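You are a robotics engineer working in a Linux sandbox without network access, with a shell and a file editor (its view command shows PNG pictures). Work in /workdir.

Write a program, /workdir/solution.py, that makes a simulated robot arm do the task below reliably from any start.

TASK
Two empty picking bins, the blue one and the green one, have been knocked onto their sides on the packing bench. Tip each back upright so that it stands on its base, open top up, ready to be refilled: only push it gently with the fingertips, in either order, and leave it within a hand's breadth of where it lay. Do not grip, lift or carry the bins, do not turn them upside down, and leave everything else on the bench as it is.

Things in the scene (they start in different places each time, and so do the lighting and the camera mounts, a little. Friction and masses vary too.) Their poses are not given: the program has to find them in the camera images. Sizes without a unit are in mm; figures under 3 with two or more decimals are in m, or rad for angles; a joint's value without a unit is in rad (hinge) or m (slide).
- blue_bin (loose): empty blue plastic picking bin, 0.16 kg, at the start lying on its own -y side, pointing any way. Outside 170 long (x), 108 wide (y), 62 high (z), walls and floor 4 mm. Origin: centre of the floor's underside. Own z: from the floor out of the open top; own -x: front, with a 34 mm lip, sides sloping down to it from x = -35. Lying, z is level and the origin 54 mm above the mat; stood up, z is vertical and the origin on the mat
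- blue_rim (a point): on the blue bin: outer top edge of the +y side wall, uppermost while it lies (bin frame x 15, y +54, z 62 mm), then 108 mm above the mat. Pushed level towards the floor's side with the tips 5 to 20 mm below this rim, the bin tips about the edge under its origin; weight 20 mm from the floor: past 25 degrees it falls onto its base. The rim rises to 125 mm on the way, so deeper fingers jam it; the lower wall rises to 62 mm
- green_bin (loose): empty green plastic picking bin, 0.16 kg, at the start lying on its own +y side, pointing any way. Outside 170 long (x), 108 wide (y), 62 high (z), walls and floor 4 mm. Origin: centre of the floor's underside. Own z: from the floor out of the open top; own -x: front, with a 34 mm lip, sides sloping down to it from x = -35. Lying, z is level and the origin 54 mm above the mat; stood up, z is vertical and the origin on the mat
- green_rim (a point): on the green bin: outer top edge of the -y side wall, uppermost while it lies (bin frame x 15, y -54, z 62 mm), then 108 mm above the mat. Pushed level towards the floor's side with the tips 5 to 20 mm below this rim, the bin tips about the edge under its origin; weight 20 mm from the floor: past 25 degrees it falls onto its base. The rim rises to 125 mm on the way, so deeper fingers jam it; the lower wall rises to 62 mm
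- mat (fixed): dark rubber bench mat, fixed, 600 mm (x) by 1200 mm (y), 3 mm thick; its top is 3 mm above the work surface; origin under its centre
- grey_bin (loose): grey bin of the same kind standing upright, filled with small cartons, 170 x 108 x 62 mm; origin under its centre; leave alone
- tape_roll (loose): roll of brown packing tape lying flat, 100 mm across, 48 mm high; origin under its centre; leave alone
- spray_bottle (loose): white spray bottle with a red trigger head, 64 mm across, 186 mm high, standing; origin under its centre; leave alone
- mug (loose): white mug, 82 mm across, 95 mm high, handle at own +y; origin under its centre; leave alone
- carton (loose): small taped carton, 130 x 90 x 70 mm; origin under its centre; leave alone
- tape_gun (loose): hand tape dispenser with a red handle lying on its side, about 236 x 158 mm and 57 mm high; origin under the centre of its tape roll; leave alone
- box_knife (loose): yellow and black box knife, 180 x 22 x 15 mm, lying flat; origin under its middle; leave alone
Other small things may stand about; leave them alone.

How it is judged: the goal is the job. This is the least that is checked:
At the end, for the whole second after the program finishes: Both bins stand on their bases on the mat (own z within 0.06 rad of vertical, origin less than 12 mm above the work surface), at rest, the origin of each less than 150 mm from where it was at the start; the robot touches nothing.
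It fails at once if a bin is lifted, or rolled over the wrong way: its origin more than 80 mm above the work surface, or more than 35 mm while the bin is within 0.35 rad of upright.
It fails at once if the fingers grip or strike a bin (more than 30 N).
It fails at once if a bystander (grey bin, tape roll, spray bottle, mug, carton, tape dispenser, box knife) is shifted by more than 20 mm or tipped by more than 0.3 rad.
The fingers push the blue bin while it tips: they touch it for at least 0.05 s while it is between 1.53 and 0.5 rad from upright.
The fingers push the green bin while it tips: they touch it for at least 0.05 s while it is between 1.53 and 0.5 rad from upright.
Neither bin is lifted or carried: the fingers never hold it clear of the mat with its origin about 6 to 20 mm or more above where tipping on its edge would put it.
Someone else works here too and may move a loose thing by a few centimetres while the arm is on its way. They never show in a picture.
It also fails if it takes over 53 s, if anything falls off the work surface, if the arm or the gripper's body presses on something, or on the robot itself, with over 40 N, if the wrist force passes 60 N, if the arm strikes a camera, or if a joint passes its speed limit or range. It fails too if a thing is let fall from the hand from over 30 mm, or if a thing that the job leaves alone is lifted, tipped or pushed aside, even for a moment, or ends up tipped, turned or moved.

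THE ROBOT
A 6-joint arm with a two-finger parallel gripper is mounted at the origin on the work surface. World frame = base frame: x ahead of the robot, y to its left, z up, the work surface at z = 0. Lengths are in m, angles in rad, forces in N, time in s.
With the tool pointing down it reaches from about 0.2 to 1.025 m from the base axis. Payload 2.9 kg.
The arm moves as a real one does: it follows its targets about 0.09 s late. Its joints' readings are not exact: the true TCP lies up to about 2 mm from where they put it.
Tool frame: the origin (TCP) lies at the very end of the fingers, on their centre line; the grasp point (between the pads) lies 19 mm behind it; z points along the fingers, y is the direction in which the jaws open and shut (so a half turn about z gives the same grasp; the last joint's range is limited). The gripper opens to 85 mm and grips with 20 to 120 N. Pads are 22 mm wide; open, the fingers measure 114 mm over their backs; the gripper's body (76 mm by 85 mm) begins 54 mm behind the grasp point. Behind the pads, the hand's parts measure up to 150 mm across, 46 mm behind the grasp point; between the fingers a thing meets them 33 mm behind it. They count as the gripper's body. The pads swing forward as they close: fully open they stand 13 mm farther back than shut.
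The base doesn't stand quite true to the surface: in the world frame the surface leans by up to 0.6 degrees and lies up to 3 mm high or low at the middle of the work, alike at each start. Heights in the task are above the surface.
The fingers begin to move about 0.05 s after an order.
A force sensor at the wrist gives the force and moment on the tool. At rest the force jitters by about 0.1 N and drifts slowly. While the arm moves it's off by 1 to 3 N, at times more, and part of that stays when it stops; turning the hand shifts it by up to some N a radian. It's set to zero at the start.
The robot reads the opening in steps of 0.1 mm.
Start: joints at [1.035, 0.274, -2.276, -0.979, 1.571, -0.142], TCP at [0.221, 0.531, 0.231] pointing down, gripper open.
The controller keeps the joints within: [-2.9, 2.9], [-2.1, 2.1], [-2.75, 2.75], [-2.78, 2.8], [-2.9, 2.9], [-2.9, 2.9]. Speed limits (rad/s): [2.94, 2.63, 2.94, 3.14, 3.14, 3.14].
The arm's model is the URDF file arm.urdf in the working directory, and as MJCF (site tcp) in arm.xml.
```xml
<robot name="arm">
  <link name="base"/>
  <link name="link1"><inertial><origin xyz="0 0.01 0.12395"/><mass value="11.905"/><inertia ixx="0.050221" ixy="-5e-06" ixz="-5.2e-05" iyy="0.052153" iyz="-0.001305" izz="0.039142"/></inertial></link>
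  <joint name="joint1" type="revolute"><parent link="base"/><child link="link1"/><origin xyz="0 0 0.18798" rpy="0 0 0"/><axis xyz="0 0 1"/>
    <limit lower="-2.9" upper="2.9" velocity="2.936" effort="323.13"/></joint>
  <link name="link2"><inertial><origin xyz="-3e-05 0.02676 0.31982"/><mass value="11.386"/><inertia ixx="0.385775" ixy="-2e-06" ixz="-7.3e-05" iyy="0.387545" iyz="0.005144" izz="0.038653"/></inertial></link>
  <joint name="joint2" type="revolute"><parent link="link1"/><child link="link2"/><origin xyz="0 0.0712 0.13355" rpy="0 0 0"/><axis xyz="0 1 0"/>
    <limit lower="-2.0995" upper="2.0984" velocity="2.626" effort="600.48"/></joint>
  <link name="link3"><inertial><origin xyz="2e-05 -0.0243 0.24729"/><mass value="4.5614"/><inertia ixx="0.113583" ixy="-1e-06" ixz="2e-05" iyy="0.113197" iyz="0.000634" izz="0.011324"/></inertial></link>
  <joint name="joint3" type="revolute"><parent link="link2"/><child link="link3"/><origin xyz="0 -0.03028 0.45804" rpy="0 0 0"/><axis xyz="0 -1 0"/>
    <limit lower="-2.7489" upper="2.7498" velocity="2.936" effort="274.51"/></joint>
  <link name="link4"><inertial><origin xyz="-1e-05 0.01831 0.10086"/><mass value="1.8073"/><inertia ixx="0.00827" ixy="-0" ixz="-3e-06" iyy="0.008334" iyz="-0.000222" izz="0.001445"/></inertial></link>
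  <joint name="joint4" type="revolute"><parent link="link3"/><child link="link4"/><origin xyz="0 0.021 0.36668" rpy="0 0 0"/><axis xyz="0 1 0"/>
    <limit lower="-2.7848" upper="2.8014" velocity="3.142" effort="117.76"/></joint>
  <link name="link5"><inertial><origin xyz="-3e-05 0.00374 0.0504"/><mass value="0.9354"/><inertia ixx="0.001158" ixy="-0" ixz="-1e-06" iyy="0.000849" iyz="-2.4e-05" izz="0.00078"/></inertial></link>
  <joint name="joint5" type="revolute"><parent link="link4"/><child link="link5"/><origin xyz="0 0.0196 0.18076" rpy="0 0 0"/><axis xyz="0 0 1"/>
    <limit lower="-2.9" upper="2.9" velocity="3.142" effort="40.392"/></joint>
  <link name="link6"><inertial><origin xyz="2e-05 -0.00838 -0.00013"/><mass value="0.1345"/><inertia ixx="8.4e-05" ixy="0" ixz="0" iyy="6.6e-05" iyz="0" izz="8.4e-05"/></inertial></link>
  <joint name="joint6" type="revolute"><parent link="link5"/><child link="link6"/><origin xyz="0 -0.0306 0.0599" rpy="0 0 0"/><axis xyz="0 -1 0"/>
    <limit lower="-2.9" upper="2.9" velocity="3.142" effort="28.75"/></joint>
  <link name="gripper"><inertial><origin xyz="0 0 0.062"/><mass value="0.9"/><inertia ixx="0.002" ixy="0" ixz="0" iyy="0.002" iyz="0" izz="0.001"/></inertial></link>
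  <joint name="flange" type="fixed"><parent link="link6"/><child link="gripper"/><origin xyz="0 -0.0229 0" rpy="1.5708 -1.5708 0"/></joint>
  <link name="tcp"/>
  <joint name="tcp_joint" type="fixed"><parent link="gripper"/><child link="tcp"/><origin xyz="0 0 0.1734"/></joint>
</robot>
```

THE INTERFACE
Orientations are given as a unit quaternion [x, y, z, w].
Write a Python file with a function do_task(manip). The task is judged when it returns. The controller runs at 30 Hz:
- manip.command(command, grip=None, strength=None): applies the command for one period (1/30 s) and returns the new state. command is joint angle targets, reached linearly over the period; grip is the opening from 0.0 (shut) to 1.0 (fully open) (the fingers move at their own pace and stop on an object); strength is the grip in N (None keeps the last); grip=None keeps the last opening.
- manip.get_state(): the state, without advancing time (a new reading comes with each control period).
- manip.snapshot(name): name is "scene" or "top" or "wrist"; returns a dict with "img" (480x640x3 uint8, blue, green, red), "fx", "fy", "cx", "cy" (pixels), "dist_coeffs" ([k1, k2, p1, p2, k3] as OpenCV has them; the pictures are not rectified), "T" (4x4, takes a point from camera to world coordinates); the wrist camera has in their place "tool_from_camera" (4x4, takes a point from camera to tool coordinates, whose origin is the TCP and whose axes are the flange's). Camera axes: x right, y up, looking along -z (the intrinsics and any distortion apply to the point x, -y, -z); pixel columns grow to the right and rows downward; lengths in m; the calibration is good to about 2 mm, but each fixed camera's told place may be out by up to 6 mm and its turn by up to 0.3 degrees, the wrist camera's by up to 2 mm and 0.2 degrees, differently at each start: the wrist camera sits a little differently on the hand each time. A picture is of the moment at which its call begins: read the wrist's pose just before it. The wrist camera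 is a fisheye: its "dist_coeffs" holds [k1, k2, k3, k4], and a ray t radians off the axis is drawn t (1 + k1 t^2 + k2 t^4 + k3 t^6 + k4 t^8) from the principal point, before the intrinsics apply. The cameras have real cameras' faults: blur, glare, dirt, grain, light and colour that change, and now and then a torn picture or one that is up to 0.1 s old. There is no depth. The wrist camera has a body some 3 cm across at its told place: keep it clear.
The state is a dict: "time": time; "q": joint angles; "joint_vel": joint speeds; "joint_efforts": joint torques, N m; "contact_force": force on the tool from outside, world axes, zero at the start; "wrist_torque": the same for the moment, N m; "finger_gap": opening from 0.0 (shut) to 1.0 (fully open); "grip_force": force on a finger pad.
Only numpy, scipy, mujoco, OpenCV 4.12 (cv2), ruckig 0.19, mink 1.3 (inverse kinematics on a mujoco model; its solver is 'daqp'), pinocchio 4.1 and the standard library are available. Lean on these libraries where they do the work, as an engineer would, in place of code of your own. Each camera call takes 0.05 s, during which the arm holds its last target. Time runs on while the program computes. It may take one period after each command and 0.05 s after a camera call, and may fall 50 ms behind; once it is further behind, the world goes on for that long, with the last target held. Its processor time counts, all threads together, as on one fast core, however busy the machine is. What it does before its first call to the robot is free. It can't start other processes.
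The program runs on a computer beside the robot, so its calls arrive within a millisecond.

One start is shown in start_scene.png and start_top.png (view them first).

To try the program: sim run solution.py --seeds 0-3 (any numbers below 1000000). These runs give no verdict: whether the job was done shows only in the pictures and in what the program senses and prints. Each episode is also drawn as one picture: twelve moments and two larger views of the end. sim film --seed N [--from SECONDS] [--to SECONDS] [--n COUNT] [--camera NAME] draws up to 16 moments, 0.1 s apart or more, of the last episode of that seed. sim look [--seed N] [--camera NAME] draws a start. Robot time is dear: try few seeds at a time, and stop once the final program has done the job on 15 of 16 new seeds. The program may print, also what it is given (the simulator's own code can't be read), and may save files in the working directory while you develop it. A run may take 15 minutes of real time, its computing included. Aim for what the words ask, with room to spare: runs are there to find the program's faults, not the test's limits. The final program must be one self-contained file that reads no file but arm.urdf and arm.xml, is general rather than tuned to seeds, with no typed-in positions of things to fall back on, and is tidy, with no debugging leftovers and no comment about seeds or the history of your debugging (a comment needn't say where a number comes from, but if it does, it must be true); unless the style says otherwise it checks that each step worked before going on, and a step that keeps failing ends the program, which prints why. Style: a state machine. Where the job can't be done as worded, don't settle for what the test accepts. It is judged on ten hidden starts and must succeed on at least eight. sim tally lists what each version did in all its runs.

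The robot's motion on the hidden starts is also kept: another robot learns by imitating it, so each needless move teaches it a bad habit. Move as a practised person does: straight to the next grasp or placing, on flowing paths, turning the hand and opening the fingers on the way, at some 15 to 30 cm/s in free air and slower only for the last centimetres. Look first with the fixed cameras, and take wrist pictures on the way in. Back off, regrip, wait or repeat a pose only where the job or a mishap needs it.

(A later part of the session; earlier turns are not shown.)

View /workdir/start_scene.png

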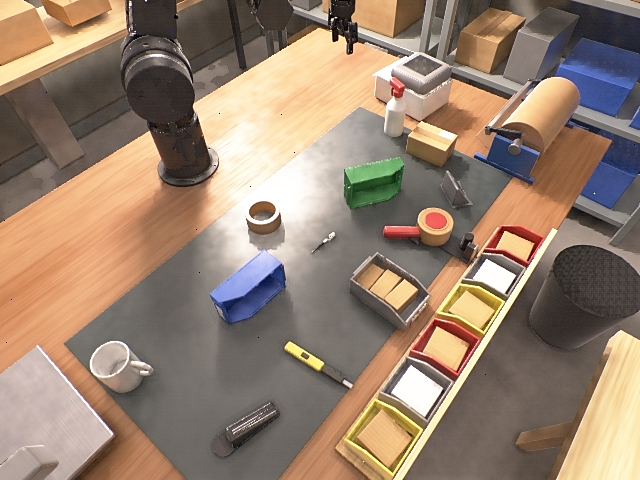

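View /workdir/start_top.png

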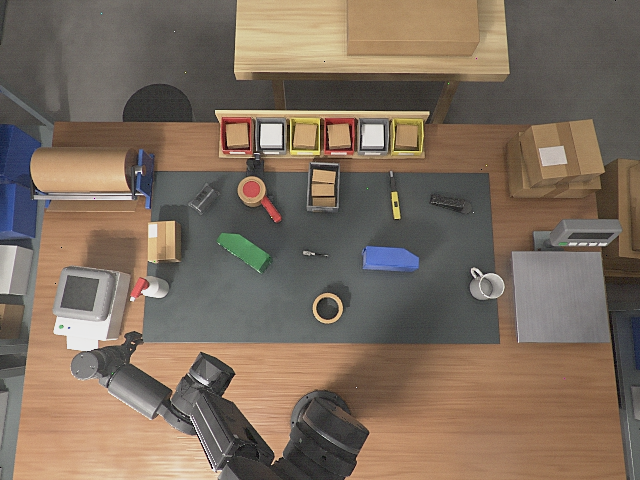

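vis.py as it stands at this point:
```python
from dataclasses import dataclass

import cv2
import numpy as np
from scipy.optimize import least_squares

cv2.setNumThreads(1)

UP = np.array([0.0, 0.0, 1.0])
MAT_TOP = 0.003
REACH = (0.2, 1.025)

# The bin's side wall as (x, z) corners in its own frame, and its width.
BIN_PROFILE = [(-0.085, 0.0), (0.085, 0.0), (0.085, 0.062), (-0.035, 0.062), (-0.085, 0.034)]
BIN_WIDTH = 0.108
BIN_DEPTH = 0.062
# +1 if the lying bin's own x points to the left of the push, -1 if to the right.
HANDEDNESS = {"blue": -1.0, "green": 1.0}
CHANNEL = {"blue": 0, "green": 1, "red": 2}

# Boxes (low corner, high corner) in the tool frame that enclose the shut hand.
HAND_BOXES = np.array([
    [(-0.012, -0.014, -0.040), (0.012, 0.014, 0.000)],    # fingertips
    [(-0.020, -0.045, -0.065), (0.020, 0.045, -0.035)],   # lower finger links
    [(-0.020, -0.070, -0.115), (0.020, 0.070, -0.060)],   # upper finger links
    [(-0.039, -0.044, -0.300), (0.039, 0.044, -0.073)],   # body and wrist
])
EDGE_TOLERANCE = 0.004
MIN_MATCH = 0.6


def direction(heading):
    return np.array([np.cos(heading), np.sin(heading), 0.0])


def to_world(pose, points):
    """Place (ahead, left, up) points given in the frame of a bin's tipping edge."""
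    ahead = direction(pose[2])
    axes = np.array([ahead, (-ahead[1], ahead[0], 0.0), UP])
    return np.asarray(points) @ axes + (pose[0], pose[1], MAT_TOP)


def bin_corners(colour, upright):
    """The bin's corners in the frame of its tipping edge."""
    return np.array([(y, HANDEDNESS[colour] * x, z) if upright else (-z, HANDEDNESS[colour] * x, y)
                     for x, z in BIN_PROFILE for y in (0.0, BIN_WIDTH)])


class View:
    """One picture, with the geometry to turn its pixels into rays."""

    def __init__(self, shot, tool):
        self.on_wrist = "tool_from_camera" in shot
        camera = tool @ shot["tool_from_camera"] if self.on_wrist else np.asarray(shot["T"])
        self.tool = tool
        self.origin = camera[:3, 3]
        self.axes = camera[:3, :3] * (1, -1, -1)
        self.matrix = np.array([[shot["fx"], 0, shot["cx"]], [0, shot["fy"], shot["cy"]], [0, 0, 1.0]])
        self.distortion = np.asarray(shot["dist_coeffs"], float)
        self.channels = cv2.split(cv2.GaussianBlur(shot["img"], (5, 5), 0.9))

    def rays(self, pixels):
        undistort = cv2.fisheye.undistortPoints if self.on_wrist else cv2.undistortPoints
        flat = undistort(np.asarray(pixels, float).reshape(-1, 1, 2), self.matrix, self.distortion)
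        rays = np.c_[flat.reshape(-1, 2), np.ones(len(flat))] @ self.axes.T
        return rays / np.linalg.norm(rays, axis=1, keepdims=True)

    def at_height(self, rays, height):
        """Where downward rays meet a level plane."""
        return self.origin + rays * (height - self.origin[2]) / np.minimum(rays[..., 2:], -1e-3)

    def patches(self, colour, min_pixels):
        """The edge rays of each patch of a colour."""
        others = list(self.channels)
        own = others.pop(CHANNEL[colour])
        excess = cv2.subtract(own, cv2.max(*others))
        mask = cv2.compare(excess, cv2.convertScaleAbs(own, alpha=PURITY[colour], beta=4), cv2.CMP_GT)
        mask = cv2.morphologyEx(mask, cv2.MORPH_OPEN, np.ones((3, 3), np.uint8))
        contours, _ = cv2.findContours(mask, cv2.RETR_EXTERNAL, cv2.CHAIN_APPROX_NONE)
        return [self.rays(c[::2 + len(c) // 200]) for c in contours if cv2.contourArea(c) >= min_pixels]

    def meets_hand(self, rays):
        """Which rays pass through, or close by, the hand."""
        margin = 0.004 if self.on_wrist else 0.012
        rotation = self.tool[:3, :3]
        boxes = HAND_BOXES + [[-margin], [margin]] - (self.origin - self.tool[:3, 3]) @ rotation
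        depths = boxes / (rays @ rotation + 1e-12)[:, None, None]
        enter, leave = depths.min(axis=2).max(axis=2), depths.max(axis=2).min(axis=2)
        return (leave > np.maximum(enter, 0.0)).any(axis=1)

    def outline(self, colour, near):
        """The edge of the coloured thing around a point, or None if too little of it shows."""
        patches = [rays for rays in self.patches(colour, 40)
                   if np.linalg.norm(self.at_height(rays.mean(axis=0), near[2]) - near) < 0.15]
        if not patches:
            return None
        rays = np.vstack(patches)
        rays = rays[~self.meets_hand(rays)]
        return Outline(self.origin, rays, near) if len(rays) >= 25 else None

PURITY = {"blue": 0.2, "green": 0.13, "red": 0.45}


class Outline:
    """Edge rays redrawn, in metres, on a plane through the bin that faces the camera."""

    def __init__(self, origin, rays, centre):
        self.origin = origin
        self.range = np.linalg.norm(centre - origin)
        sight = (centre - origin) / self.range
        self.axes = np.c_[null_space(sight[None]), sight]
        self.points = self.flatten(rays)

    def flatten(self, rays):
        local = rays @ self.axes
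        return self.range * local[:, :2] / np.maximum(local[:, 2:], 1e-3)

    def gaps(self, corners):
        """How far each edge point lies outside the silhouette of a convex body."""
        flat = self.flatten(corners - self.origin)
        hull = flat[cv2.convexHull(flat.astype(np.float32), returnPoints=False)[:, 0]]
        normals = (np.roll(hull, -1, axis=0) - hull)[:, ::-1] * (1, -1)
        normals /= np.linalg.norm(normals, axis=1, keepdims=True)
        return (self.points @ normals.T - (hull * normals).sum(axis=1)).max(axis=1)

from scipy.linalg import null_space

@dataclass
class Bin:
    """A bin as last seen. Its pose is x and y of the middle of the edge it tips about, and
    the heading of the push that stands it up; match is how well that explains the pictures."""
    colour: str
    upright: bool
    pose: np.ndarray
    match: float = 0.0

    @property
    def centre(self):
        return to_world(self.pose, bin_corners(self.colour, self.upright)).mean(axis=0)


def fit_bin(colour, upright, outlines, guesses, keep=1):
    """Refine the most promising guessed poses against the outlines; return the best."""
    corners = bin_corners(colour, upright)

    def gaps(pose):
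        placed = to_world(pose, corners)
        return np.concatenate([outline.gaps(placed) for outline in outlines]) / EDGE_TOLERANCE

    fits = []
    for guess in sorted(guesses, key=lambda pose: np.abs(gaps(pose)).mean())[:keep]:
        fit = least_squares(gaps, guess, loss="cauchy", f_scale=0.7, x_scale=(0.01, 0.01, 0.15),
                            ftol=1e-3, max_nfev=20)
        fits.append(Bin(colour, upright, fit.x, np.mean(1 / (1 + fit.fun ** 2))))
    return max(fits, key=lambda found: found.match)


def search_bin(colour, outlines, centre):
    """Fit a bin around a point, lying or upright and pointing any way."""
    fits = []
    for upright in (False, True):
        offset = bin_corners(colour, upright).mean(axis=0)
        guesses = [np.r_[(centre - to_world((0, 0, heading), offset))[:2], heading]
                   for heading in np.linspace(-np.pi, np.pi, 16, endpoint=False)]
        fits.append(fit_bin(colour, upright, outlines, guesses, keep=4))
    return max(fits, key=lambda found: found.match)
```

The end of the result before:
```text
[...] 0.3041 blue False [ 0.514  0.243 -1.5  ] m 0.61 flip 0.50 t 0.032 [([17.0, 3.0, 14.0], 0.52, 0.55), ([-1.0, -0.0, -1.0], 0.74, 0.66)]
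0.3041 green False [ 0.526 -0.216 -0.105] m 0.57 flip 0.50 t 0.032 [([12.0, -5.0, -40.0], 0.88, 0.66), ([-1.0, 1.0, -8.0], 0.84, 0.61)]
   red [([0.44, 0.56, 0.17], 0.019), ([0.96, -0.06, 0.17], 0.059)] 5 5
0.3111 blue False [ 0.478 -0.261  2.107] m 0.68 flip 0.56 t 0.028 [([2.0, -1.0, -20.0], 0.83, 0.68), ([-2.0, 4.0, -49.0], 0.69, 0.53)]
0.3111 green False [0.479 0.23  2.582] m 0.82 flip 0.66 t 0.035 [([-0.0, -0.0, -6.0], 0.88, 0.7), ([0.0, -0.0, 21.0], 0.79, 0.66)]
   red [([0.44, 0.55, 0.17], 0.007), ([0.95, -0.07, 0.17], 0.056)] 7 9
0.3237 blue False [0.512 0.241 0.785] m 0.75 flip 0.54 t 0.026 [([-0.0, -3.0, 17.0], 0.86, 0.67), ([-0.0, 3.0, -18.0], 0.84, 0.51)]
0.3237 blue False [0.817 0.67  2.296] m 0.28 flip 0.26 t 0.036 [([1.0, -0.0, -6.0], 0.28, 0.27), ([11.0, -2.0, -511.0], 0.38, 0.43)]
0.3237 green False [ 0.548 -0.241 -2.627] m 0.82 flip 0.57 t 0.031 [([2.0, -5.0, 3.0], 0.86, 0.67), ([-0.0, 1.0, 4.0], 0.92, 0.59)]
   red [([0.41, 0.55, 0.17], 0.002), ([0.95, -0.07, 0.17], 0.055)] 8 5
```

```bash
cd /workdir; cat > t2.py <<'E'
import pickle,glob,time
from vis import *
tool=np.diag([1.,-1,-1,1]); tool[:3,3]=(.22,.53,.23)
def proj(v,P):
    L=((P-v.origin)@v.axes).reshape(-1,1,3)
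    f=cv2.fisheye.projectPoints if v.on_wrist else cv2.projectPoints
    return f(L,np.zeros(3),np.zeros(3),v.matrix,v.distortion)[0].reshape(-1,2)
tiles=[]
for f in sorted(glob.glob('data/s_*.pkl')):
    d=pickle.load(open(f,'rb'))
    V=[View(d[n],tool) for n in('top','scene')]
    for c in('blue','green'):
        B=[]
        for r in V[0].patches(c,300):
            ce=V[0].at_height(r.mean(0),.055)
            O=[o for v in V if (o:=v.outline(c,ce))]
            B.append(search_bin(c,O,ce))
        b=max(B,key=lambda b:b.match)
        for v,n in zip(V,('top','scene')):
            u,w=proj(v,b.centre[None])[0].astype(int); h=42 if n=='top' else 56; k=224/(2*h)
            im=cv2.resize(d[n]['img'][w-h:w+h,u-h:u+h],(224,224),interpolation=cv2.INTER_CUBIC)
            T=lambda p:((p-(u-h,w-h)+.5)*k).astype(np.int32)
            cv2.polylines(im,[cv2.convexHull(T(proj(v,to_world(b.pose,bin_corners(c,b.upright)))))],True,(0,0,255))
            for r in v.patches(c,40):
                for p in T(proj(v,v.origin+r)): cv2.circle(im,tuple(map(int,p)),1,(0,255,255),-1)
            tiles.append(im)
cv2.imwrite('m.png',np.vstack([np.hstack(tiles[i:i+8]) for i in range(0,32,8)]))
E
python t2.py
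```

View /workdir/m.png

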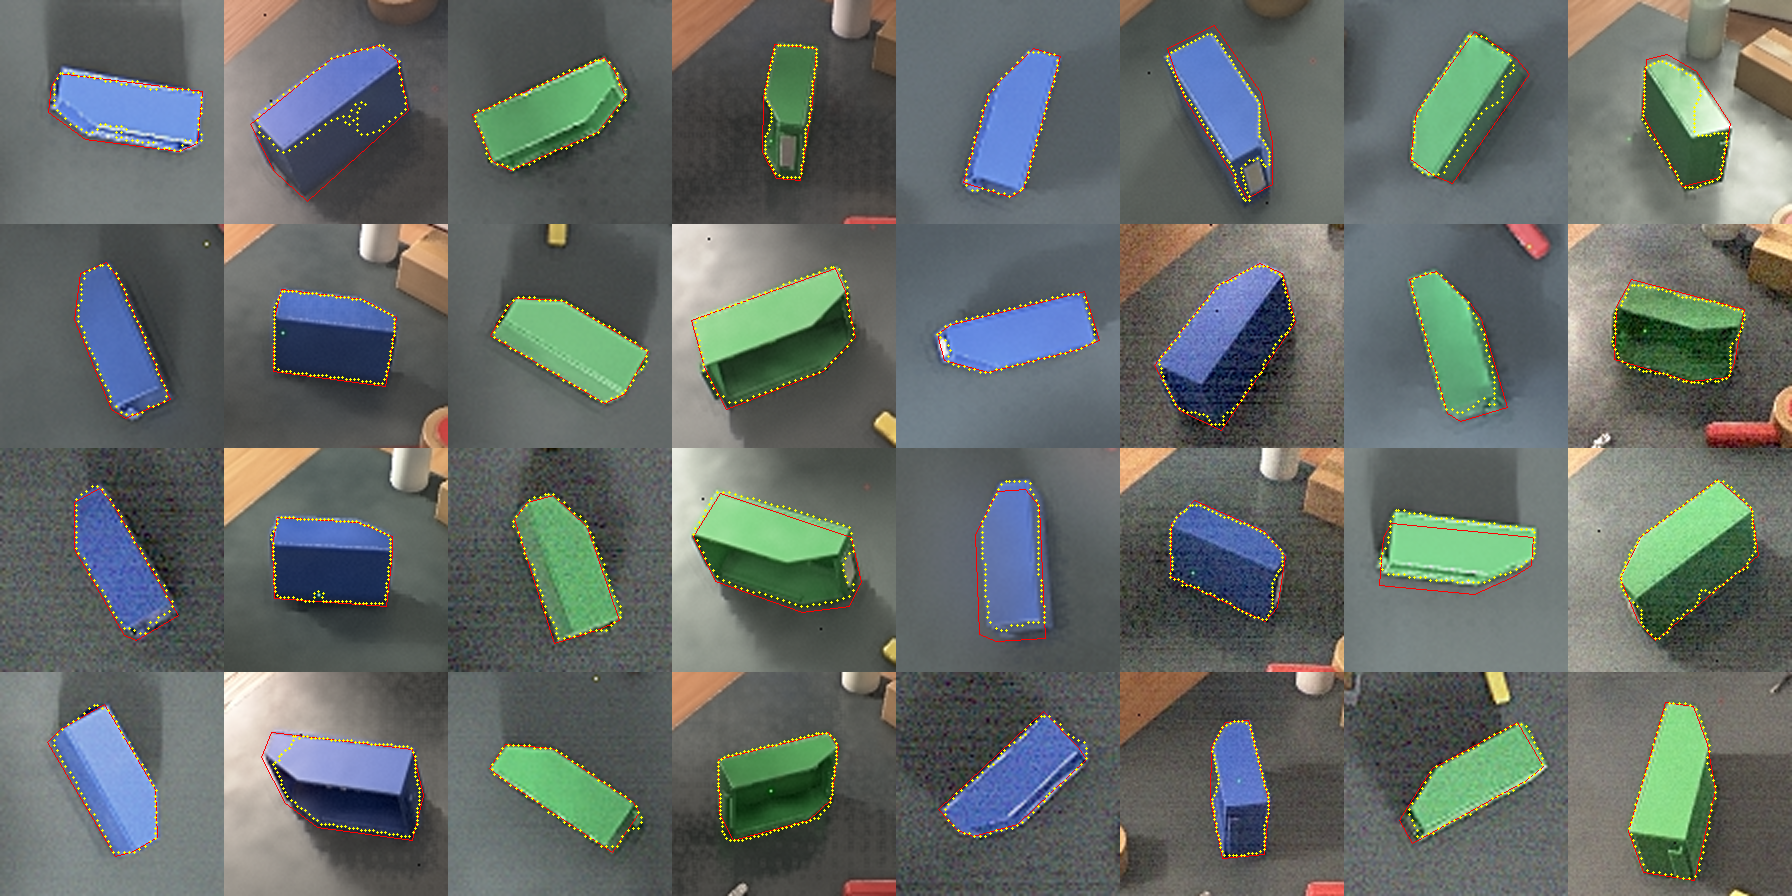

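```bash
cd /workdir; cat > solution.py <<'E'
"""Tip the blue and the green picking bin back onto their bases with the shut fingertips.

Each bin is found by fitting its known silhouette to the edge of its colour in the pictures.
The hand arches over to the bin's open side, corrects its aim on the way in, pushes the upper
rim past the point of balance and carries on to the next bin. `Job` is the state machine.
"""
from dataclasses import dataclass
from enum import Enum, auto

import cv2
import mink
import mujoco
import numpy as np
from scipy.interpolate import BSpline, CubicHermiteSpline
from scipy.linalg import null_space
from scipy.optimize import least_squares

# ---- The bench and the bins (metres, radians, seconds, newtons throughout)
UP = np.array([0.0, 0.0, 1.0])
MAT_TOP = 0.003
TALLEST_BYSTANDER = 0.186
BIN_WIDTH = 0.108
BIN_HEIGHT = 0.062
# Corners (x, z) of a side wall in the bin's own frame.
BIN_PROFILE = [(-0.085, 0.0), (0.085, 0.0), (0.085, BIN_HEIGHT), (-0.035, BIN_HEIGHT),
               (-0.085, 0.034)]
# +1 if the lying bin's own x points to the left of the push, -1 if to its right.
HANDEDNESS = {"blue": -1.0, "green": 1.0}

# ---- Seeing
CHANNEL = {"blue": 0, "green": 1}
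CLEAR_PURITY = 0.15      # colour purity that marks a pixel as plainly coloured
EDGE_TOLERANCE = 0.004   # expected scatter of edge points about the silhouette
FIXED_CAMERA_ERROR = 0.006
WRIST_CAMERA_ERROR = 0.003
MIN_MATCH = 0.55         # a fit below this is rejected
SURE_MATCH = 0.70        # a fit above this needs no second camera
# Boxes (low corner, high corner) in the tool frame that enclose the shut hand.
HAND_BOXES = np.array([
    [(-0.012, -0.014, -0.040), (0.012, 0.014, 0.000)],    # fingertips
    [(-0.020, -0.045, -0.065), (0.020, 0.045, -0.035)],   # lower finger links
    [(-0.020, -0.070, -0.115), (0.020, 0.070, -0.060)],   # upper finger links
    [(-0.039, -0.044, -0.300), (0.039, 0.044, -0.073)],   # body and wrist
])

# ---- Moving
PERIOD = 1 / 30
REACH = (0.2, 1.025)
LAST_JOINT_RANGE = 2.6
MAX_JOINT_SPEED = 2.2
CRUISE_HEIGHT = MAT_TOP + TALLEST_BYSTANDER + 0.02
CLIMB_RUN = 0.12         # level distance over which the hand gains or loses cruising height
CRUISE_SPEED = 0.28
PUSH_SPEED = 0.06
ACCELERATION = 0.7
LOOK_HEIGHT = MAT_TOP + BIN_WIDTH + 0.045
STANDOFF = 0.035         # gap between finger and rim as the hand comes down
FINGER_THICKNESS = 0.008
PUSH_DEPTH = 0.013       # of the fingertips below the rim
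PUSH_X = 0.008           # along the bin, near its centre of mass
FORCE_LIMIT = 9.0        # tipping a bin takes under 1 N, so more than this is a collision
MAX_TRIES = 3


def to_world(pose, points):
    """Place points given as (ahead, left, up) from the middle of a bin's tipping edge."""
    x, y, heading = pose
    cos, sin = np.cos(heading), np.sin(heading)
    return np.asarray(points) @ np.array([(cos, sin, 0), (-sin, cos, 0), UP]) + (x, y, MAT_TOP)


def bin_corners(colour, upright):
    """The bin's corners as (ahead, left, up) from the middle of its tipping edge."""
    side = HANDEDNESS[colour]
    return np.array([(y, side * x, z) if upright else (-z, side * x, y)
                     for x, z in BIN_PROFILE for y in (0.0, BIN_WIDTH)])


def wrap(angle):
    return (angle + np.pi) % (2 * np.pi) - np.pi


@dataclass
class Bin:
    """A bin as last seen."""
    colour: str
    upright: bool
    pose: np.ndarray   # x, y of the middle of the tipping edge, and the heading of the push
    match: float       # 0 to 1: how well this explains the pictures

    @property
    def corners(self):
        return to_world(self.pose, bin_corners(self.colour, self.upright))

    @property
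    def centre(self):
        return self.corners.mean(axis=0)


# ---------------------------------------------------------------------------- seeing

def purity(image, colour):
    """How far the colour's own channel stands out from the other two, per pixel."""
    channels = list(cv2.split(image.astype(np.float32)))
    own = channels.pop(CHANNEL[colour])
    return (own - np.maximum(*channels)) / (own + 15)


def contours(mask, min_area):
    mask = cv2.morphologyEx(mask.astype(np.uint8), cv2.MORPH_OPEN, np.ones((3, 3), np.uint8))
    found, _ = cv2.findContours(mask, cv2.RETR_EXTERNAL, cv2.CHAIN_APPROX_NONE)
    return [contour[:, 0] for contour in found if cv2.contourArea(contour) >= min_area]


def outside_hull(points, corners):
    """How far each 2D point lies outside the convex hull of the corners (negative inside)."""
    hull = corners[cv2.convexHull(corners.astype(np.float32), returnPoints=False)[:, 0]]
    normals = (np.roll(hull, -1, axis=0) - hull)[:, ::-1] * (1, -1)
    normals /= np.linalg.norm(normals, axis=1, keepdims=True)
    return (points @ normals.T - (hull * normals).sum(axis=1)).max(axis=1)


class Outline:
    """A bin's edge as one camera sees it, drawn in metres on a plane that faces the camera."""

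    def __init__(self, view, rays, centre):
        self.origin = view.origin
        self.error = view.error
        self.range = np.linalg.norm(centre - view.origin)
        sight = (centre - view.origin) / self.range
        self.axes = np.c_[null_space(sight[None]), sight]
        points = self.flatten(rays)
        # Notches (glare, the label) and the border with the hand are not the bin's edge.
        on_hull = outside_hull(points, points) > -2 * EDGE_TOLERANCE
        self.points = points[on_hull & ~view.meets_hand(rays)]

    def flatten(self, rays):
        local = rays @ self.axes
        return self.range * local[:, :2] / np.maximum(local[:, 2:], 1e-3)

    def gaps(self, corners, shift):
        return outside_hull(self.points + shift * self.error, self.flatten(corners - self.origin))


class View:
    """One picture, with the geometry that ties its pixels to the world."""

    def __init__(self, shot, tool):
        on_wrist = "tool_from_camera" in shot
        camera = tool @ shot["tool_from_camera"] if on_wrist else np.asarray(shot["T"])
        self.lens = cv2.fisheye if on_wrist else cv2
        self.error = WRIST_CAMERA_ERROR if on_wrist else FIXED_CAMERA_ERROR
        self.tool = tool
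        self.origin = camera[:3, 3]
        self.axes = camera[:3, :3] * (1, -1, -1)
        self.matrix = np.array([(shot["fx"], 0, shot["cx"]), (0, shot["fy"], shot["cy"]), UP])
        self.distortion = np.asarray(shot["dist_coeffs"], float)
        self.image = cv2.GaussianBlur(shot["img"], (5, 5), 1.0)

    def rays(self, pixels):
        pixels = np.asarray(pixels, float).reshape(-1, 1, 2)
        flat = self.lens.undistortPoints(pixels, self.matrix, self.distortion).reshape(-1, 2)
        return np.c_[flat, np.ones(len(flat))] @ self.axes.T

    def pixels(self, points):
        local = (points - self.origin) @ self.axes
        local[:, 2] = np.maximum(local[:, 2], 0.01)
        return self.lens.projectPoints(local[:, None], np.zeros(3), np.zeros(3),
                                       self.matrix, self.distortion)[0].reshape(-1, 2)

    def place(self, contour):
        """Where a patch's middle lies, taken to be at half the height of a lying bin."""
        ray = self.rays(contour.mean(axis=0))[0]
        return self.origin + ray * (BIN_WIDTH / 2 - self.origin[2]) / min(ray[2], -1e-3)

    def candidates(self, colour):
        """The places of all sizeable patches of a colour within the arm's reach."""
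        places = map(self.place, contours(purity(self.image, colour) > CLEAR_PURITY, 250))
        return [place for place in places if REACH[0] < np.hypot(*place[:2]) < REACH[1]]

    def meets_hand(self, rays):
        """Which rays pass through the hand or close by it."""
        rotation, margin = self.tool[:3, :3], 2 * self.error
        boxes = HAND_BOXES + [[-margin], [margin]] - (self.origin - self.tool[:3, 3]) @ rotation
        depths = boxes / (rays @ rotation + 1e-12)[:, None, None]
        enter, leave = depths.min(axis=2).max(axis=2), depths.max(axis=2).min(axis=2)
        return (leave > np.maximum(enter, 0.0)).any(axis=1)

    def outline(self, colour, centre):
        """The edge of the coloured thing about a point, or None if too little of it shows."""
        around = [(centre[0] + 0.17 * np.cos(angle), centre[1] + 0.17 * np.sin(angle), z)
                  for angle in np.arange(8) * np.pi / 4 for z in (0.0, BIN_WIDTH)]
        window = np.clip(self.pixels(np.array(around)), 0, self.image.shape[1::-1]).astype(int)
        low, high = window.min(axis=0), window.max(axis=0)
        if (high - low).min() < 20:
            return None
        crop = self.image[low[1]:high[1], low[0]:high[0]]

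        # The greyer half of the window is mat: balance the colours on it.
        sample = crop[::4, ::4].reshape(-1, 3).astype(np.float32) + 1
        saturation = np.ptp(sample, axis=1) / sample.max(axis=1)
        mat = np.median(sample[saturation <= max(0.35, np.median(saturation))], axis=0)
        score = purity(crop * (mat.mean() / mat), colour)
        coloured = score[score > CLEAR_PURITY]
        if coloured.size < 150:
            return None

        patches = [contour + low for contour in contours(score > 0.35 * np.median(coloured), 80)]
        edges = [patch for patch in patches if np.linalg.norm(self.place(patch) - centre) < 0.15]
        if not edges:
            return None
        outline = Outline(self, self.rays(np.vstack(edges)[::2]), centre)
        return outline if len(outline.points) >= 25 else None


def outlines_of(colour, centre, views):
    return [outline for view in views if (outline := view.outline(colour, centre))]


def best_of(fits):
    return max(fits, key=lambda found: found.match, default=None)


def fit_bin(colour, upright, outlines, guesses):
    """Refine the most promising guessed poses against the outlines and return the best.

    Each outline may shift a little as a whole, to allow for its camera's calibration error."""
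    corners = bin_corners(colour, upright)

    def residuals(unknowns):
        placed, shifts = to_world(unknowns[:3], corners), unknowns[3:]
        gaps = [outline.gaps(placed, shift) / EDGE_TOLERANCE
                for outline, shift in zip(outlines, shifts.reshape(-1, 2))]
        return np.concatenate([0.3 * shifts, *gaps])

    starts = [np.r_[guess, np.zeros(2 * len(outlines))] for guess in guesses]
    fits = []
    for start in sorted(starts, key=lambda start: np.abs(residuals(start)).mean())[:2]:
        scale = np.r_[0.01, 0.01, 0.15, np.ones(len(start) - 3)]
        fit = least_squares(lambda step: residuals(start + step * scale), np.zeros(len(start)),
                            loss="cauchy", ftol=1e-3, max_nfev=20)
        pose = (start + fit.x * scale)[:3]
        fits.append(Bin(colour, upright, pose, np.mean(1 / (1 + fit.fun ** 2))))
    return best_of(fits)


def search_bin(colour, views):
    """Find a bin anywhere within reach, lying or upright, pointing any way; None if unseen."""
    fits = []
    for view in views:
        for centre in view.candidates(colour):
            outlines = outlines_of(colour, centre, views)
            if len(outlines) < 2:
                continue
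            for upright in (False, True):
                middle = bin_corners(colour, upright).mean(axis=0)
                # A bin looks much the same turned end for end, so each half turn gets its own fit.
                for headings in np.linspace(-np.pi, np.pi, 16, endpoint=False).reshape(2, -1):
                    guesses = [np.r_[(centre - to_world((0, 0, heading), middle))[:2], heading]
                               for heading in headings]
                    fits.append(fit_bin(colour, upright, outlines, guesses))
        if fits and best_of(fits).match >= MIN_MATCH:
            return best_of(fits)
    return None


def confirm_bin(known, upright, view):
    """Refit a bin near its known pose from one picture; None if the picture leaves doubt."""
    expected = Bin(known.colour, upright, known.pose, 0.0)
    outlines = outlines_of(known.colour, expected.centre, [view])
    if not outlines:
        return None
    found = fit_bin(known.colour, upright, outlines, [known.pose])
    shift = np.linalg.norm(found.corners - expected.corners, axis=1).max()
    return found if found.match >= SURE_MATCH and shift < (0.035 if upright else 0.015) else None


# ---------------------------------------------------------------------------- moving

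def push_points(target, side):
    """Control points from above a bin's open side, through the push, to the lift away.

    `side` is the point the hand comes from: from behind, it can glide in on a slope."""
    left = HANDEDNESS[target.colour] * PUSH_X
    touch = -BIN_HEIGHT - FINGER_THICKNESS
    level = BIN_WIDTH - PUSH_DEPTH
    points = to_world(target.pose, [
        (touch - STANDOFF, left, BIN_WIDTH + 0.025),
        (touch - STANDOFF, left, level),
        (touch - 0.005, left, level),
        (touch + 0.008, left, level),
        (touch + 0.038, left, level + 0.012),   # rising with the rim
        (touch + 0.082, left, level + 0.012),   # well past the point of balance
        (touch + 0.082, left, level + 0.045),
    ])
    back, away = (points[1] - points[2])[:2], (side - points[0])[:2]
    behind = back @ away / (np.linalg.norm(back) * max(np.linalg.norm(away), 1e-6))
    points[0, :2] += max(behind, 0.0) * away * 0.04 / max(np.linalg.norm(away), 0.08)
    return points


def arch_points(start, end):
    """Control points that carry the hand over the bystanders; none for a short hop."""
    run = np.linalg.norm((end - start)[:2])
    if run < 1.5 * CLIMB_RUN:
        return []
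    share = min(CLIMB_RUN / run, 0.4)
    return [np.r_[(start + (end - start) * part)[:2], height]
            for part, height in ((share, max(CRUISE_HEIGHT, start[2])), (1 - share, CRUISE_HEIGHT))]


def timed_path(control_points, start_speed, slow_span=None):
    """Sample a spline once a period, within the limits of speed and acceleration, ending at rest.

    Progress along it is counted in control points; over `slow_span` it keeps to the pushing
    speed. Returns the positions and the progress at each."""
    count = len(control_points)
    knots = np.r_[0.5, 0.5, np.arange(count - 1) + 0.5, count - 1.5, count - 1.5]
    spline = BSpline(knots, np.array(control_points), 2)
    progress = np.linspace(knots[0], knots[-1], 30 * count)
    steps = np.linalg.norm(np.diff(spline(progress), axis=0), axis=1)
    tangent, bend = spline(progress, 1), spline(progress, 2)
    radius = ((np.linalg.norm(tangent, axis=1) ** 3 + 1e-12)
              / (np.linalg.norm(np.cross(tangent, bend), axis=1) + 1e-12))
    speed = np.clip(np.sqrt(ACCELERATION * radius), 0.01, CRUISE_SPEED)
    if slow_span:
        length = np.r_[0.0, np.cumsum(steps)]
        distance = np.abs(length - np.clip(length, *np.interp(slow_span, progress, length)))
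        speed = np.minimum(speed, PUSH_SPEED + 1.5 * distance)
    speed[0], speed[-1] = start_speed, 0.0
    for i, step in enumerate(steps):
        speed[i + 1] = min(speed[i + 1], np.sqrt(speed[i] ** 2 + 2 * ACCELERATION * step))
    for i, step in reversed(list(enumerate(steps))):
        speed[i] = min(speed[i], np.sqrt(speed[i + 1] ** 2 + 2 * ACCELERATION * step))
    times = np.r_[0.0, np.cumsum(2 * steps / (speed[1:] + speed[:-1] + 1e-9))]
    progress = np.interp(np.arange(PERIOD, times[-1] + PERIOD, PERIOD), times, progress)
    return spline(progress), progress


class Arm:
    """Streams a route of downward-pointing hand poses (x, y, z, yaw) to the robot."""

    def __init__(self, manip):
        self.manip = manip
        model = mujoco.MjModel.from_xml_path("arm.xml")
        self.commanded = mink.Configuration(model)
        self.measured = mink.Configuration(model)
        self.task = mink.FrameTask("tcp", "site", position_cost=1.0, orientation_cost=0.5)
        self.limits = [mink.ConfigurationLimit(model, min_distance_from_limits=0.03)]
        self.commanded.update(np.array(manip.get_state()["q"]))
        tool = self.tool()
        self.pose = np.r_[tool[:3, 3], np.arctan2(tool[1, 0], tool[0, 0])]
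        self.velocity = np.zeros(4)
        self.route = np.empty((0, 4))

    def tool(self):
        self.measured.update(np.array(self.manip.get_state()["q"]))
        return self.measured.get_transform_frame_to_world("tcp", "site").as_matrix()

    def look(self, camera):
        tool = self.tool()
        return View(self.manip.snapshot(camera), tool)

    def step(self, pose):
        """Command one pose, fingers shut, and return the size of the force on the hand."""
        rotation = mink.SO3.from_rpy_radians(np.pi, 0.0, pose[3])
        self.task.set_target(mink.SE3.from_rotation_and_translation(rotation, pose[:3]))
        rates = mink.solve_ik(self.commanded, [self.task], PERIOD, "daqp", 1e-8, limits=self.limits)
        rates /= max(1.0, np.abs(rates).max() / MAX_JOINT_SPEED)
        self.commanded.integrate_inplace(rates, PERIOD)
        self.velocity, self.pose = (pose - self.pose) / PERIOD, pose
        state = self.manip.command(self.commanded.q, grip=0.0, strength=20.0)
        return np.linalg.norm(state["contact_force"])

    def follow(self, leave=0, force_limit=FORCE_LIMIT):
        """Follow the route until `leave` poses remain. False if the hand was stopped by a force."""
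        while len(self.route) > leave:
            pose, self.route = self.route[0], self.route[1:]
            if self.step(pose) > force_limit:
                self.pose = np.r_[self.tool()[:3, 3], pose[3]]
                self.velocity, self.route = np.zeros(4), self.route[:0]
                return False
        return True

    def lead_in(self):
        """First control points of a route that carries on from the present motion."""
        return [self.pose[:3], self.pose[:3] + 0.15 * self.velocity[:3]]

    def pushing_yaw(self, target):
        """The nearer of the two yaws that put a finger's back to the rim and suit the last joint."""
        swing = wrap(np.arctan2(*target.pose[1::-1]) - np.arctan2(*self.pose[1::-1]))
        turns = wrap(target.pose[2] + np.array([-0.5, 0.5]) * np.pi - self.pose[3])
        overrun = np.abs(self.commanded.q[5] + swing - turns) > LAST_JOINT_RANGE
        return self.pose[3] + turns[np.argmin(np.abs(turns) + 2 * np.pi * overrun)]

    def plan_push(self, target):
        """Route the hand to a bin and through the push in one movement."""
        points = self.lead_in()
        push = push_points(target, points[-1])
        points += arch_points(points[-1], push[0])
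        above = len(points)
        path, progress = timed_path([*points, *push], np.linalg.norm(self.velocity[:3]),
                                    slow_span=(above + 1.8, above + 4.7))
        times = PERIOD * np.arange(1, len(path) + 1)
        turned = times[np.searchsorted(progress, above + 0.5)]
        yaw = CubicHermiteSpline([0.0, turned], [self.pose[3], self.pushing_yaw(target)],
                                 [self.velocity[3], 0.0])
        self.route = np.c_[path, yaw(np.minimum(times, turned))]

    def plan_retreat(self, target):
        """Route the hand back from a bin's rim and up."""
        back = self.pose[:3] - 0.03 * np.r_[np.cos(target.pose[2]), np.sin(target.pose[2]), -0.7]
        path, _ = timed_path([self.pose[:3], back, np.r_[back[:2], CRUISE_HEIGHT]], 0.0)
        self.route = np.c_[path, np.full(len(path), self.pose[3])]

    def poses_below(self, height):
        """How many poses at the end of the route lie below a height."""
        return int(np.cumprod(self.route[::-1, 2] < height).sum())


# ---------------------------------------------------------------------------- the job

class State(Enum):
    SURVEY = auto()     # find both bins with the fixed cameras
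    CHOOSE = auto()     # pick the nearest lying bin and plan the route through it
    APPROACH = auto()   # travel until just above its rim
    AIM = auto()        # look again in passing, in case it has been moved
    PUSH = auto()       # tip it over the point of balance
    CHECK = auto()      # see that it stands
    BACK_OFF = auto()   # after a mishap, rise clear
    FINISH = auto()     # come to rest, touching nothing
    DONE = auto()
    FAILED = auto()


class Job:
    """The state machine: each state is the method of the same name and returns the next."""

    def __init__(self, manip):
        self.arm = Arm(manip)
        self.bins = {}
        self.colour = None
        self.mishaps = dict.fromkeys(HANDEDNESS, 0)

    @property
    def target(self):
        return self.bins[self.colour]

    def run(self):
        state = State.SURVEY
        while state not in (State.DONE, State.FAILED):
            state = getattr(self, state.name.lower())()

    def mishap(self, colour, what, then):
        """Report a failed step and go on to `then`, unless this bin has failed too often."""
        print(f"The {colour} bin {what}.")
        self.mishaps[colour] += 1
        return then

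    def look_all_round(self):
        return search_bin(self.colour, [self.arm.look(name) for name in ("scene", "top", "wrist")])

    def survey(self):
        for colour, count in self.mishaps.items():
            if count >= MAX_TRIES:
                print(f"Giving up: {count} tries at the {colour} bin have failed.")
                return State.FAILED
        cameras = ("top", "scene", "wrist") if any(self.mishaps.values()) else ("top", "scene")
        views = [self.arm.look(name) for name in cameras]
        for colour in HANDEDNESS:
            found = search_bin(colour, views)
            if found is None:
                return self.mishap(colour, "was not found in the pictures", State.SURVEY)
            self.bins[colour] = found
        return State.CHOOSE

    def choose(self):
        lying = [found for found in self.bins.values() if not found.upright]
        if not lying:
            return State.FINISH
        nearest = min(lying, key=lambda found: np.linalg.norm(found.centre - self.arm.pose[:3]))
        self.colour = nearest.colour
        self.arm.plan_push(self.target)
        return State.APPROACH

    def approach(self):
        if not self.arm.follow(leave=self.arm.poses_below(LOOK_HEIGHT)):
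            return self.mishap(self.colour, "was not reached: the hand met something", State.BACK_OFF)
        return State.AIM

    def aim(self):
        found = confirm_bin(self.target, False, self.arm.look("wrist")) or self.look_all_round()
        if found is None:
            return self.mishap(self.colour, "was lost from sight on the way in", State.BACK_OFF)
        self.bins[self.colour] = found
        if found.upright:
            return self.mishap(self.colour, "seems to be standing already", State.BACK_OFF)
        self.arm.plan_push(found)
        return State.PUSH

    def push(self):
        if not self.arm.follow(leave=5):
            return self.mishap(self.colour, "resisted the push", State.BACK_OFF)
        return State.CHECK

    def check(self):
        found = confirm_bin(self.target, True, self.arm.look("scene")) or self.look_all_round()
        if found is None or not found.upright:
            return self.mishap(self.colour, "was not seen upright after the push", State.BACK_OFF)
        self.bins[self.colour] = found
        return State.CHOOSE

    def finish(self):
        if not self.arm.follow():
            return self.mishap(self.colour, "is still touching the hand", State.BACK_OFF)
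        print("Both bins stand upright.")
        return State.DONE


def do_task(manip):
    cv2.setNumThreads(1)
    Job(manip).run()
E
cat > hook.py <<'E'

import pickle as _pk, time as _t
class _M:
    def __init__(s,m): s.m=m; s.log=[]; s.shots=[]; s.ev=[]
    def get_state(s): return s.m.get_state()
    def command(s,q,**k):
        r=s.m.command(q,**k); s.log.append((np.array(q),r)); return r
    def snapshot(s,n):
        st=s.m.get_state(); r=s.m.snapshot(n); s.shots.append((n,st,r)); return r
def do_task(manip):
    cv2.setNumThreads(1); np.set_printoptions(precision=3,suppress=True)
    m=_M(manip); j=Job(m); s=State.SURVEY
    while s not in (State.DONE,State.FAILED):
        n=len(m.shots); c=_t.process_time(); s2=getattr(j,s.name.lower())(); t=m.get_state()['time']
        m.ev.append((s.name,t,j.colour,{k:(b.upright,b.pose,b.match) for k,b in j.bins.items()},len(m.shots)))
        if len(m.shots)>n: print('%.2f'%t,s.name,len(m.shots)-n,'cpu %.3f'%(_t.process_time()-c),*['%s %d %s %.2f'%(b.colour,b.upright,b.pose,b.match) for b in j.bins.values() if s==State.SURVEY or b.colour==j.colour])
        s=s2
    tag='%.5f'%m.shots[0][2]['T'][0,3]; print(tag,'maxF %.1f'%max(np.linalg.norm(r['contact_force']) for _,r in m.log))
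    _pk.dump((m.log,m.shots,m.ev),open(f'data/r_{tag}.pkl','wb'))
E
cat > t3.py <<'E'
import pickle,glob,time
from solution import *
np.set_printoptions(precision=3,suppress=True)
class F:
    def __init__(s,d): s.d=d; s.st=dict(d['state']); s.Q=[]
    def get_state(s): return s.st
    def snapshot(s,n): return s.d[n]
    def command(s,q,**k): s.st['q']=q.copy(); s.Q.append(q.copy()); return s.st
tiles=[]
for f in sorted(glob.glob('data/s_*.pkl')):
    d=pickle.load(open(f,'rb')); m=F(d); j=Job(m); t=time.process_time(); j.survey(); t=time.process_time()-t
    V=[j.arm.look(n) for n in('top','scene')]; print('tool z',j.arm.tool()[:3,2])
    for b in j.bins.values():
        off=bin_corners(b.colour,False).mean(0);h=b.pose[2]+np.pi;O=outlines_of(b.colour,b.centre,V)
        fl=fit_bin(b.colour,False,O,[np.r_[(b.centre-to_world((0,0,h),off))[:2],h]])
        print(f[7:13],b.colour,b.upright,b.pose,'%.2f flip %.2f t %.2f'%(b.match,fl.match,t))
    for k in range(2):
        j.choose(); q5=j.arm.commanded.q[5]; p=j.arm.pose.copy(); n=len(j.arm.route); j.arm.follow(5); j.target.upright=True
        sw=np.arctan2(*j.arm.pose[1::-1])-np.arctan2(*p[1::-1])
        print('   T %.1f q6 %.2f pred %.2f err'%(n/30,j.arm.commanded.q[5],q5+sw-(j.arm.pose[3]-p[3])),j.arm.tool()[:3,3]-j.arm.pose[:3],np.abs(np.diff([d['state']['q']]+m.Q,axis=0)).max(0)*30)
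E
OPENBLAS_NUM_THREADS=1 python t3.py
```

```text
tool z [-0.001 -0.001 -1.   ]
0.2834 blue False [ 0.53  -0.243 -0.153] 0.84 flip 0.70 t 0.32
0.2834 green False [0.536 0.29  0.445] 0.88 flip 0.70 t 0.32
   T 4.1 q6 -1.64 pred -1.65 err [-0. -0.  0.] [0.541 0.468 0.289 0.602 0.001 1.25 ]
   T 4.8 q6 -1.99 pred -1.99 err [-0.  0.  0.] [0.603 0.541 0.35  0.602 0.001 1.25 ]
tool z [-0.001 -0.001 -1.   ]
0.2866 blue False [ 0.502 -0.271 -1.901] 0.83 flip 0.57 t 0.27
0.2866 green False [ 0.497  0.296 -2.16 ] 0.88 flip 0.74 t 0.27
   T 4.2 q6 -2.18 pred -2.18 err [-0. -0. -0.] [0.479 0.426 0.218 0.295 0.    1.522]
   T 4.4 q6 -0.33 pred -0.33 err [-0.  0.  0.] [0.547 0.517 0.218 0.49  0.    1.617]
tool z [-0.001 -0.001 -1.   ]
0.2877 blue False [ 0.55   0.222 -1.071] 0.88 flip 0.72 t 0.31
0.2877 green False [ 0.541 -0.273  2.672] 0.87 flip 0.69 t 0.31
   T 4.1 q6 -0.28 pred -0.28 err [-0. -0.  0.] [0.509 0.461 0.136 0.465 0.001 0.153]
   T 4.7 q6 -1.72 pred -1.72 err [-0.  0. -0.] [0.509 0.461 0.315 0.465 0.001 0.819]
tool z [-0.001 -0.001 -1.   ]
0.2966 blue False [ 0.523 -0.273  0.223] 0.85 flip 0.70 t 0.22
0.2966 green False [0.54  0.279 1.855] 0.83 flip 0.68 t 0.22
   T 4.6 q6 0.08 pred 0.07 err [-0. -0.  0.] [0.534 0.438 0.22  0.326 0.    0.159]
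   T 5.0 q6 -2.41 pred -2.41 err [-0.  0.  0.] [0.601 0.526 0.312 0.436 0.    1.45 ]
tool z [-0.001 -0.001 -1.   ]
0.2980 blue False [ 0.508  0.22  -1.005] 0.82 flip 0.69 t 0.27
0.2980 green False [ 0.521 -0.222  1.914] 0.85 flip 0.71 t 0.27
   T 4.0 q6 -0.33 pred -0.32 err [-0. -0.  0.] [0.516 0.485 0.21  0.604 0.001 0.167]
   T 4.7 q6 -0.89 pred -0.89 err [-0.  0. -0.] [0.535 0.485 0.263 0.604 0.001 0.425]
tool z [-0.001 -0.001 -1.   ]
0.3041 blue False [ 0.585  0.261 -1.471] 0.77 flip 0.64 t 0.18
0.3041 green False [ 0.546 -0.221 -0.125] 0.85 flip 0.67 t 0.18
   T 4.2 q6 0.18 pred 0.16 err [-0. -0.  0.] [0.483 0.44  0.193 0.268 0.    0.476]
   T 4.5 q6 -1.95 pred -1.94 err [-0.  0.  0.] [0.573 0.515 0.33  0.589 0.    1.479]
tool z [-0.001 -0.001 -1.   ]
0.3111 blue False [ 0.491 -0.25   2.09 ] 0.79 flip 0.59 t 0.24
0.3111 green False [0.493 0.215 2.576] 0.85 flip 0.68 t 0.24
   T 4.7 q6 -0.74 pred -0.73 err [-0. -0.  0.] [0.537 0.439 0.227 0.374 0.002 0.444]
   T 4.8 q6 -1.12 pred -1.12 err [-0.  0. -0.] [0.555 0.516 0.316 0.471 0.002 0.444]
tool z [-0.001 -0.001 -1.   ]
0.3237 blue False [0.56  0.222 0.783] 0.82 flip 0.56 t 0.26
0.3237 green False [ 0.554 -0.255 -2.632] 0.87 flip 0.59 t 0.26
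   T 4.5 q6 -2.11 pred -2.12 err [-0. -0.  0.] [0.579 0.505 0.325 0.49  0.002 1.368]
   T 4.4 q6 -2.67 pred -2.67 err [-0.  0. -0.] [0.579 0.505 0.325 0.49  0.002 1.368]
```

```bash
cd /workdir; python - <<'E'
s=open('solution.py').read()
a=s.index('def fit_bin'); b=s.index('def search_bin')
s=s[:a]+'''def fit_bin(colour, upright, outlines, guesses):
    """Refine the most promising of the guessed poses against the outlines.

    Each outline may shift a little (calibration error) and swell a little (blur)."""
    corners = bin_corners(colour, upright)

    def gaps(pose, slack):
        placed = to_world(pose, corners)
        return np.concatenate([outline.gaps(placed, part) / EDGE_TOLERANCE
                               for outline, part in zip(outlines, slack.reshape(-1, 3))])

    no_slack = np.zeros(3 * len(outlines))
    guess = min(guesses, key=lambda pose: np.abs(gaps(pose, no_slack)).mean())
    scale = np.array([0.01, 0.01, 0.15])

    def residuals(unknowns):
        misses = gaps(guess + scale * unknowns[:3], unknowns[3:])
        return np.r_[np.sign(misses) * np.sqrt(np.log1p(misses ** 2)), unknowns[3:]]

    best = least_squares(residuals, np.r_[0.0, 0.0, 0.0, no_slack], ftol=1e-3, max_nfev=20).x
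    pose = guess + scale * best[:3]
    return Bin(colour, upright, pose, np.mean(1 / (1 + gaps(pose, best[3:]) ** 2)))


'''+s[b:]
s=s.replace('''    def gaps(self, corners, shift):
        return outside_hull(self.points + shift * self.error, self.flatten(corners - self.origin))
''','''    def gaps(self, corners, slack):
        """How far the edge, shifted and swollen by `slack`, lies outside a body's silhouette."""
        shift, swell = slack[:2] * self.error, slack[2] * EDGE_SWELL
        return outside_hull(self.points + shift, self.flatten(corners - self.origin)) + swell
''').replace('FIXED_CAMERA_ERROR = 0.006','EDGE_SWELL = 0.0007      # expected bias of a whole edge, in or out\nFIXED_CAMERA_ERROR = 0.006')
s=s.replace("so each half turn gets its own fit","so each quarter turn gets a fit").replace("reshape(2, -1):","reshape(4, -1):")
s=s.replace('''    def finish(self):''','''    def back_off(self):
        self.arm.plan_retreat(self.target)
        if not self.arm.follow(force_limit=3 * FORCE_LIMIT):
            print("Giving up: the hand is blocked and cannot back off.")
            return State.FAILED
        return State.SURVEY

    def finish(self):''')
open('solution.py','w').write(s)
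E
OPENBLAS_NUM_THREADS=1 python t3.py | grep flip
```

```text
0.2834 blue False [ 0.494 -0.224 -0.154] 0.88 flip 0.73 t 0.37
0.2834 green False [0.519 0.282 0.45 ] 0.90 flip 0.70 t 0.37
0.2866 blue False [ 0.492 -0.252 -1.904] 0.87 flip 0.58 t 0.36
0.2866 green False [ 0.507  0.295 -2.163] 0.88 flip 0.74 t 0.36
0.2877 blue False [ 0.541  0.252 -1.064] 0.93 flip 0.76 t 0.43
0.2877 green False [ 0.514 -0.262  2.67 ] 0.91 flip 0.71 t 0.43
0.2966 blue False [ 0.475 -0.262  0.227] 0.88 flip 0.71 t 0.37
0.2966 green False [0.534 0.274 1.857] 0.83 flip 0.68 t 0.37
0.2980 blue False [ 0.495  0.238 -1.   ] 0.88 flip 0.74 t 0.38
0.2980 green False [ 0.521 -0.232  1.916] 0.87 flip 0.71 t 0.38
0.3041 blue False [ 0.521  0.239 -1.46 ] 0.86 flip 0.67 t 0.23
0.3041 green False [ 0.534 -0.219 -0.126] 0.86 flip 0.65 t 0.23
0.3111 blue False [ 0.478 -0.258 -4.192] 0.87 flip 0.63 t 0.35
0.3111 green False [ 0.479  0.228 -3.705] 0.86 flip 0.69 t 0.35
0.3237 blue False [0.514 0.238 0.792] 0.86 flip 0.57 t 0.37
0.3237 green False [ 0.549 -0.244 -2.631] 0.90 flip 0.60 t 0.37
```

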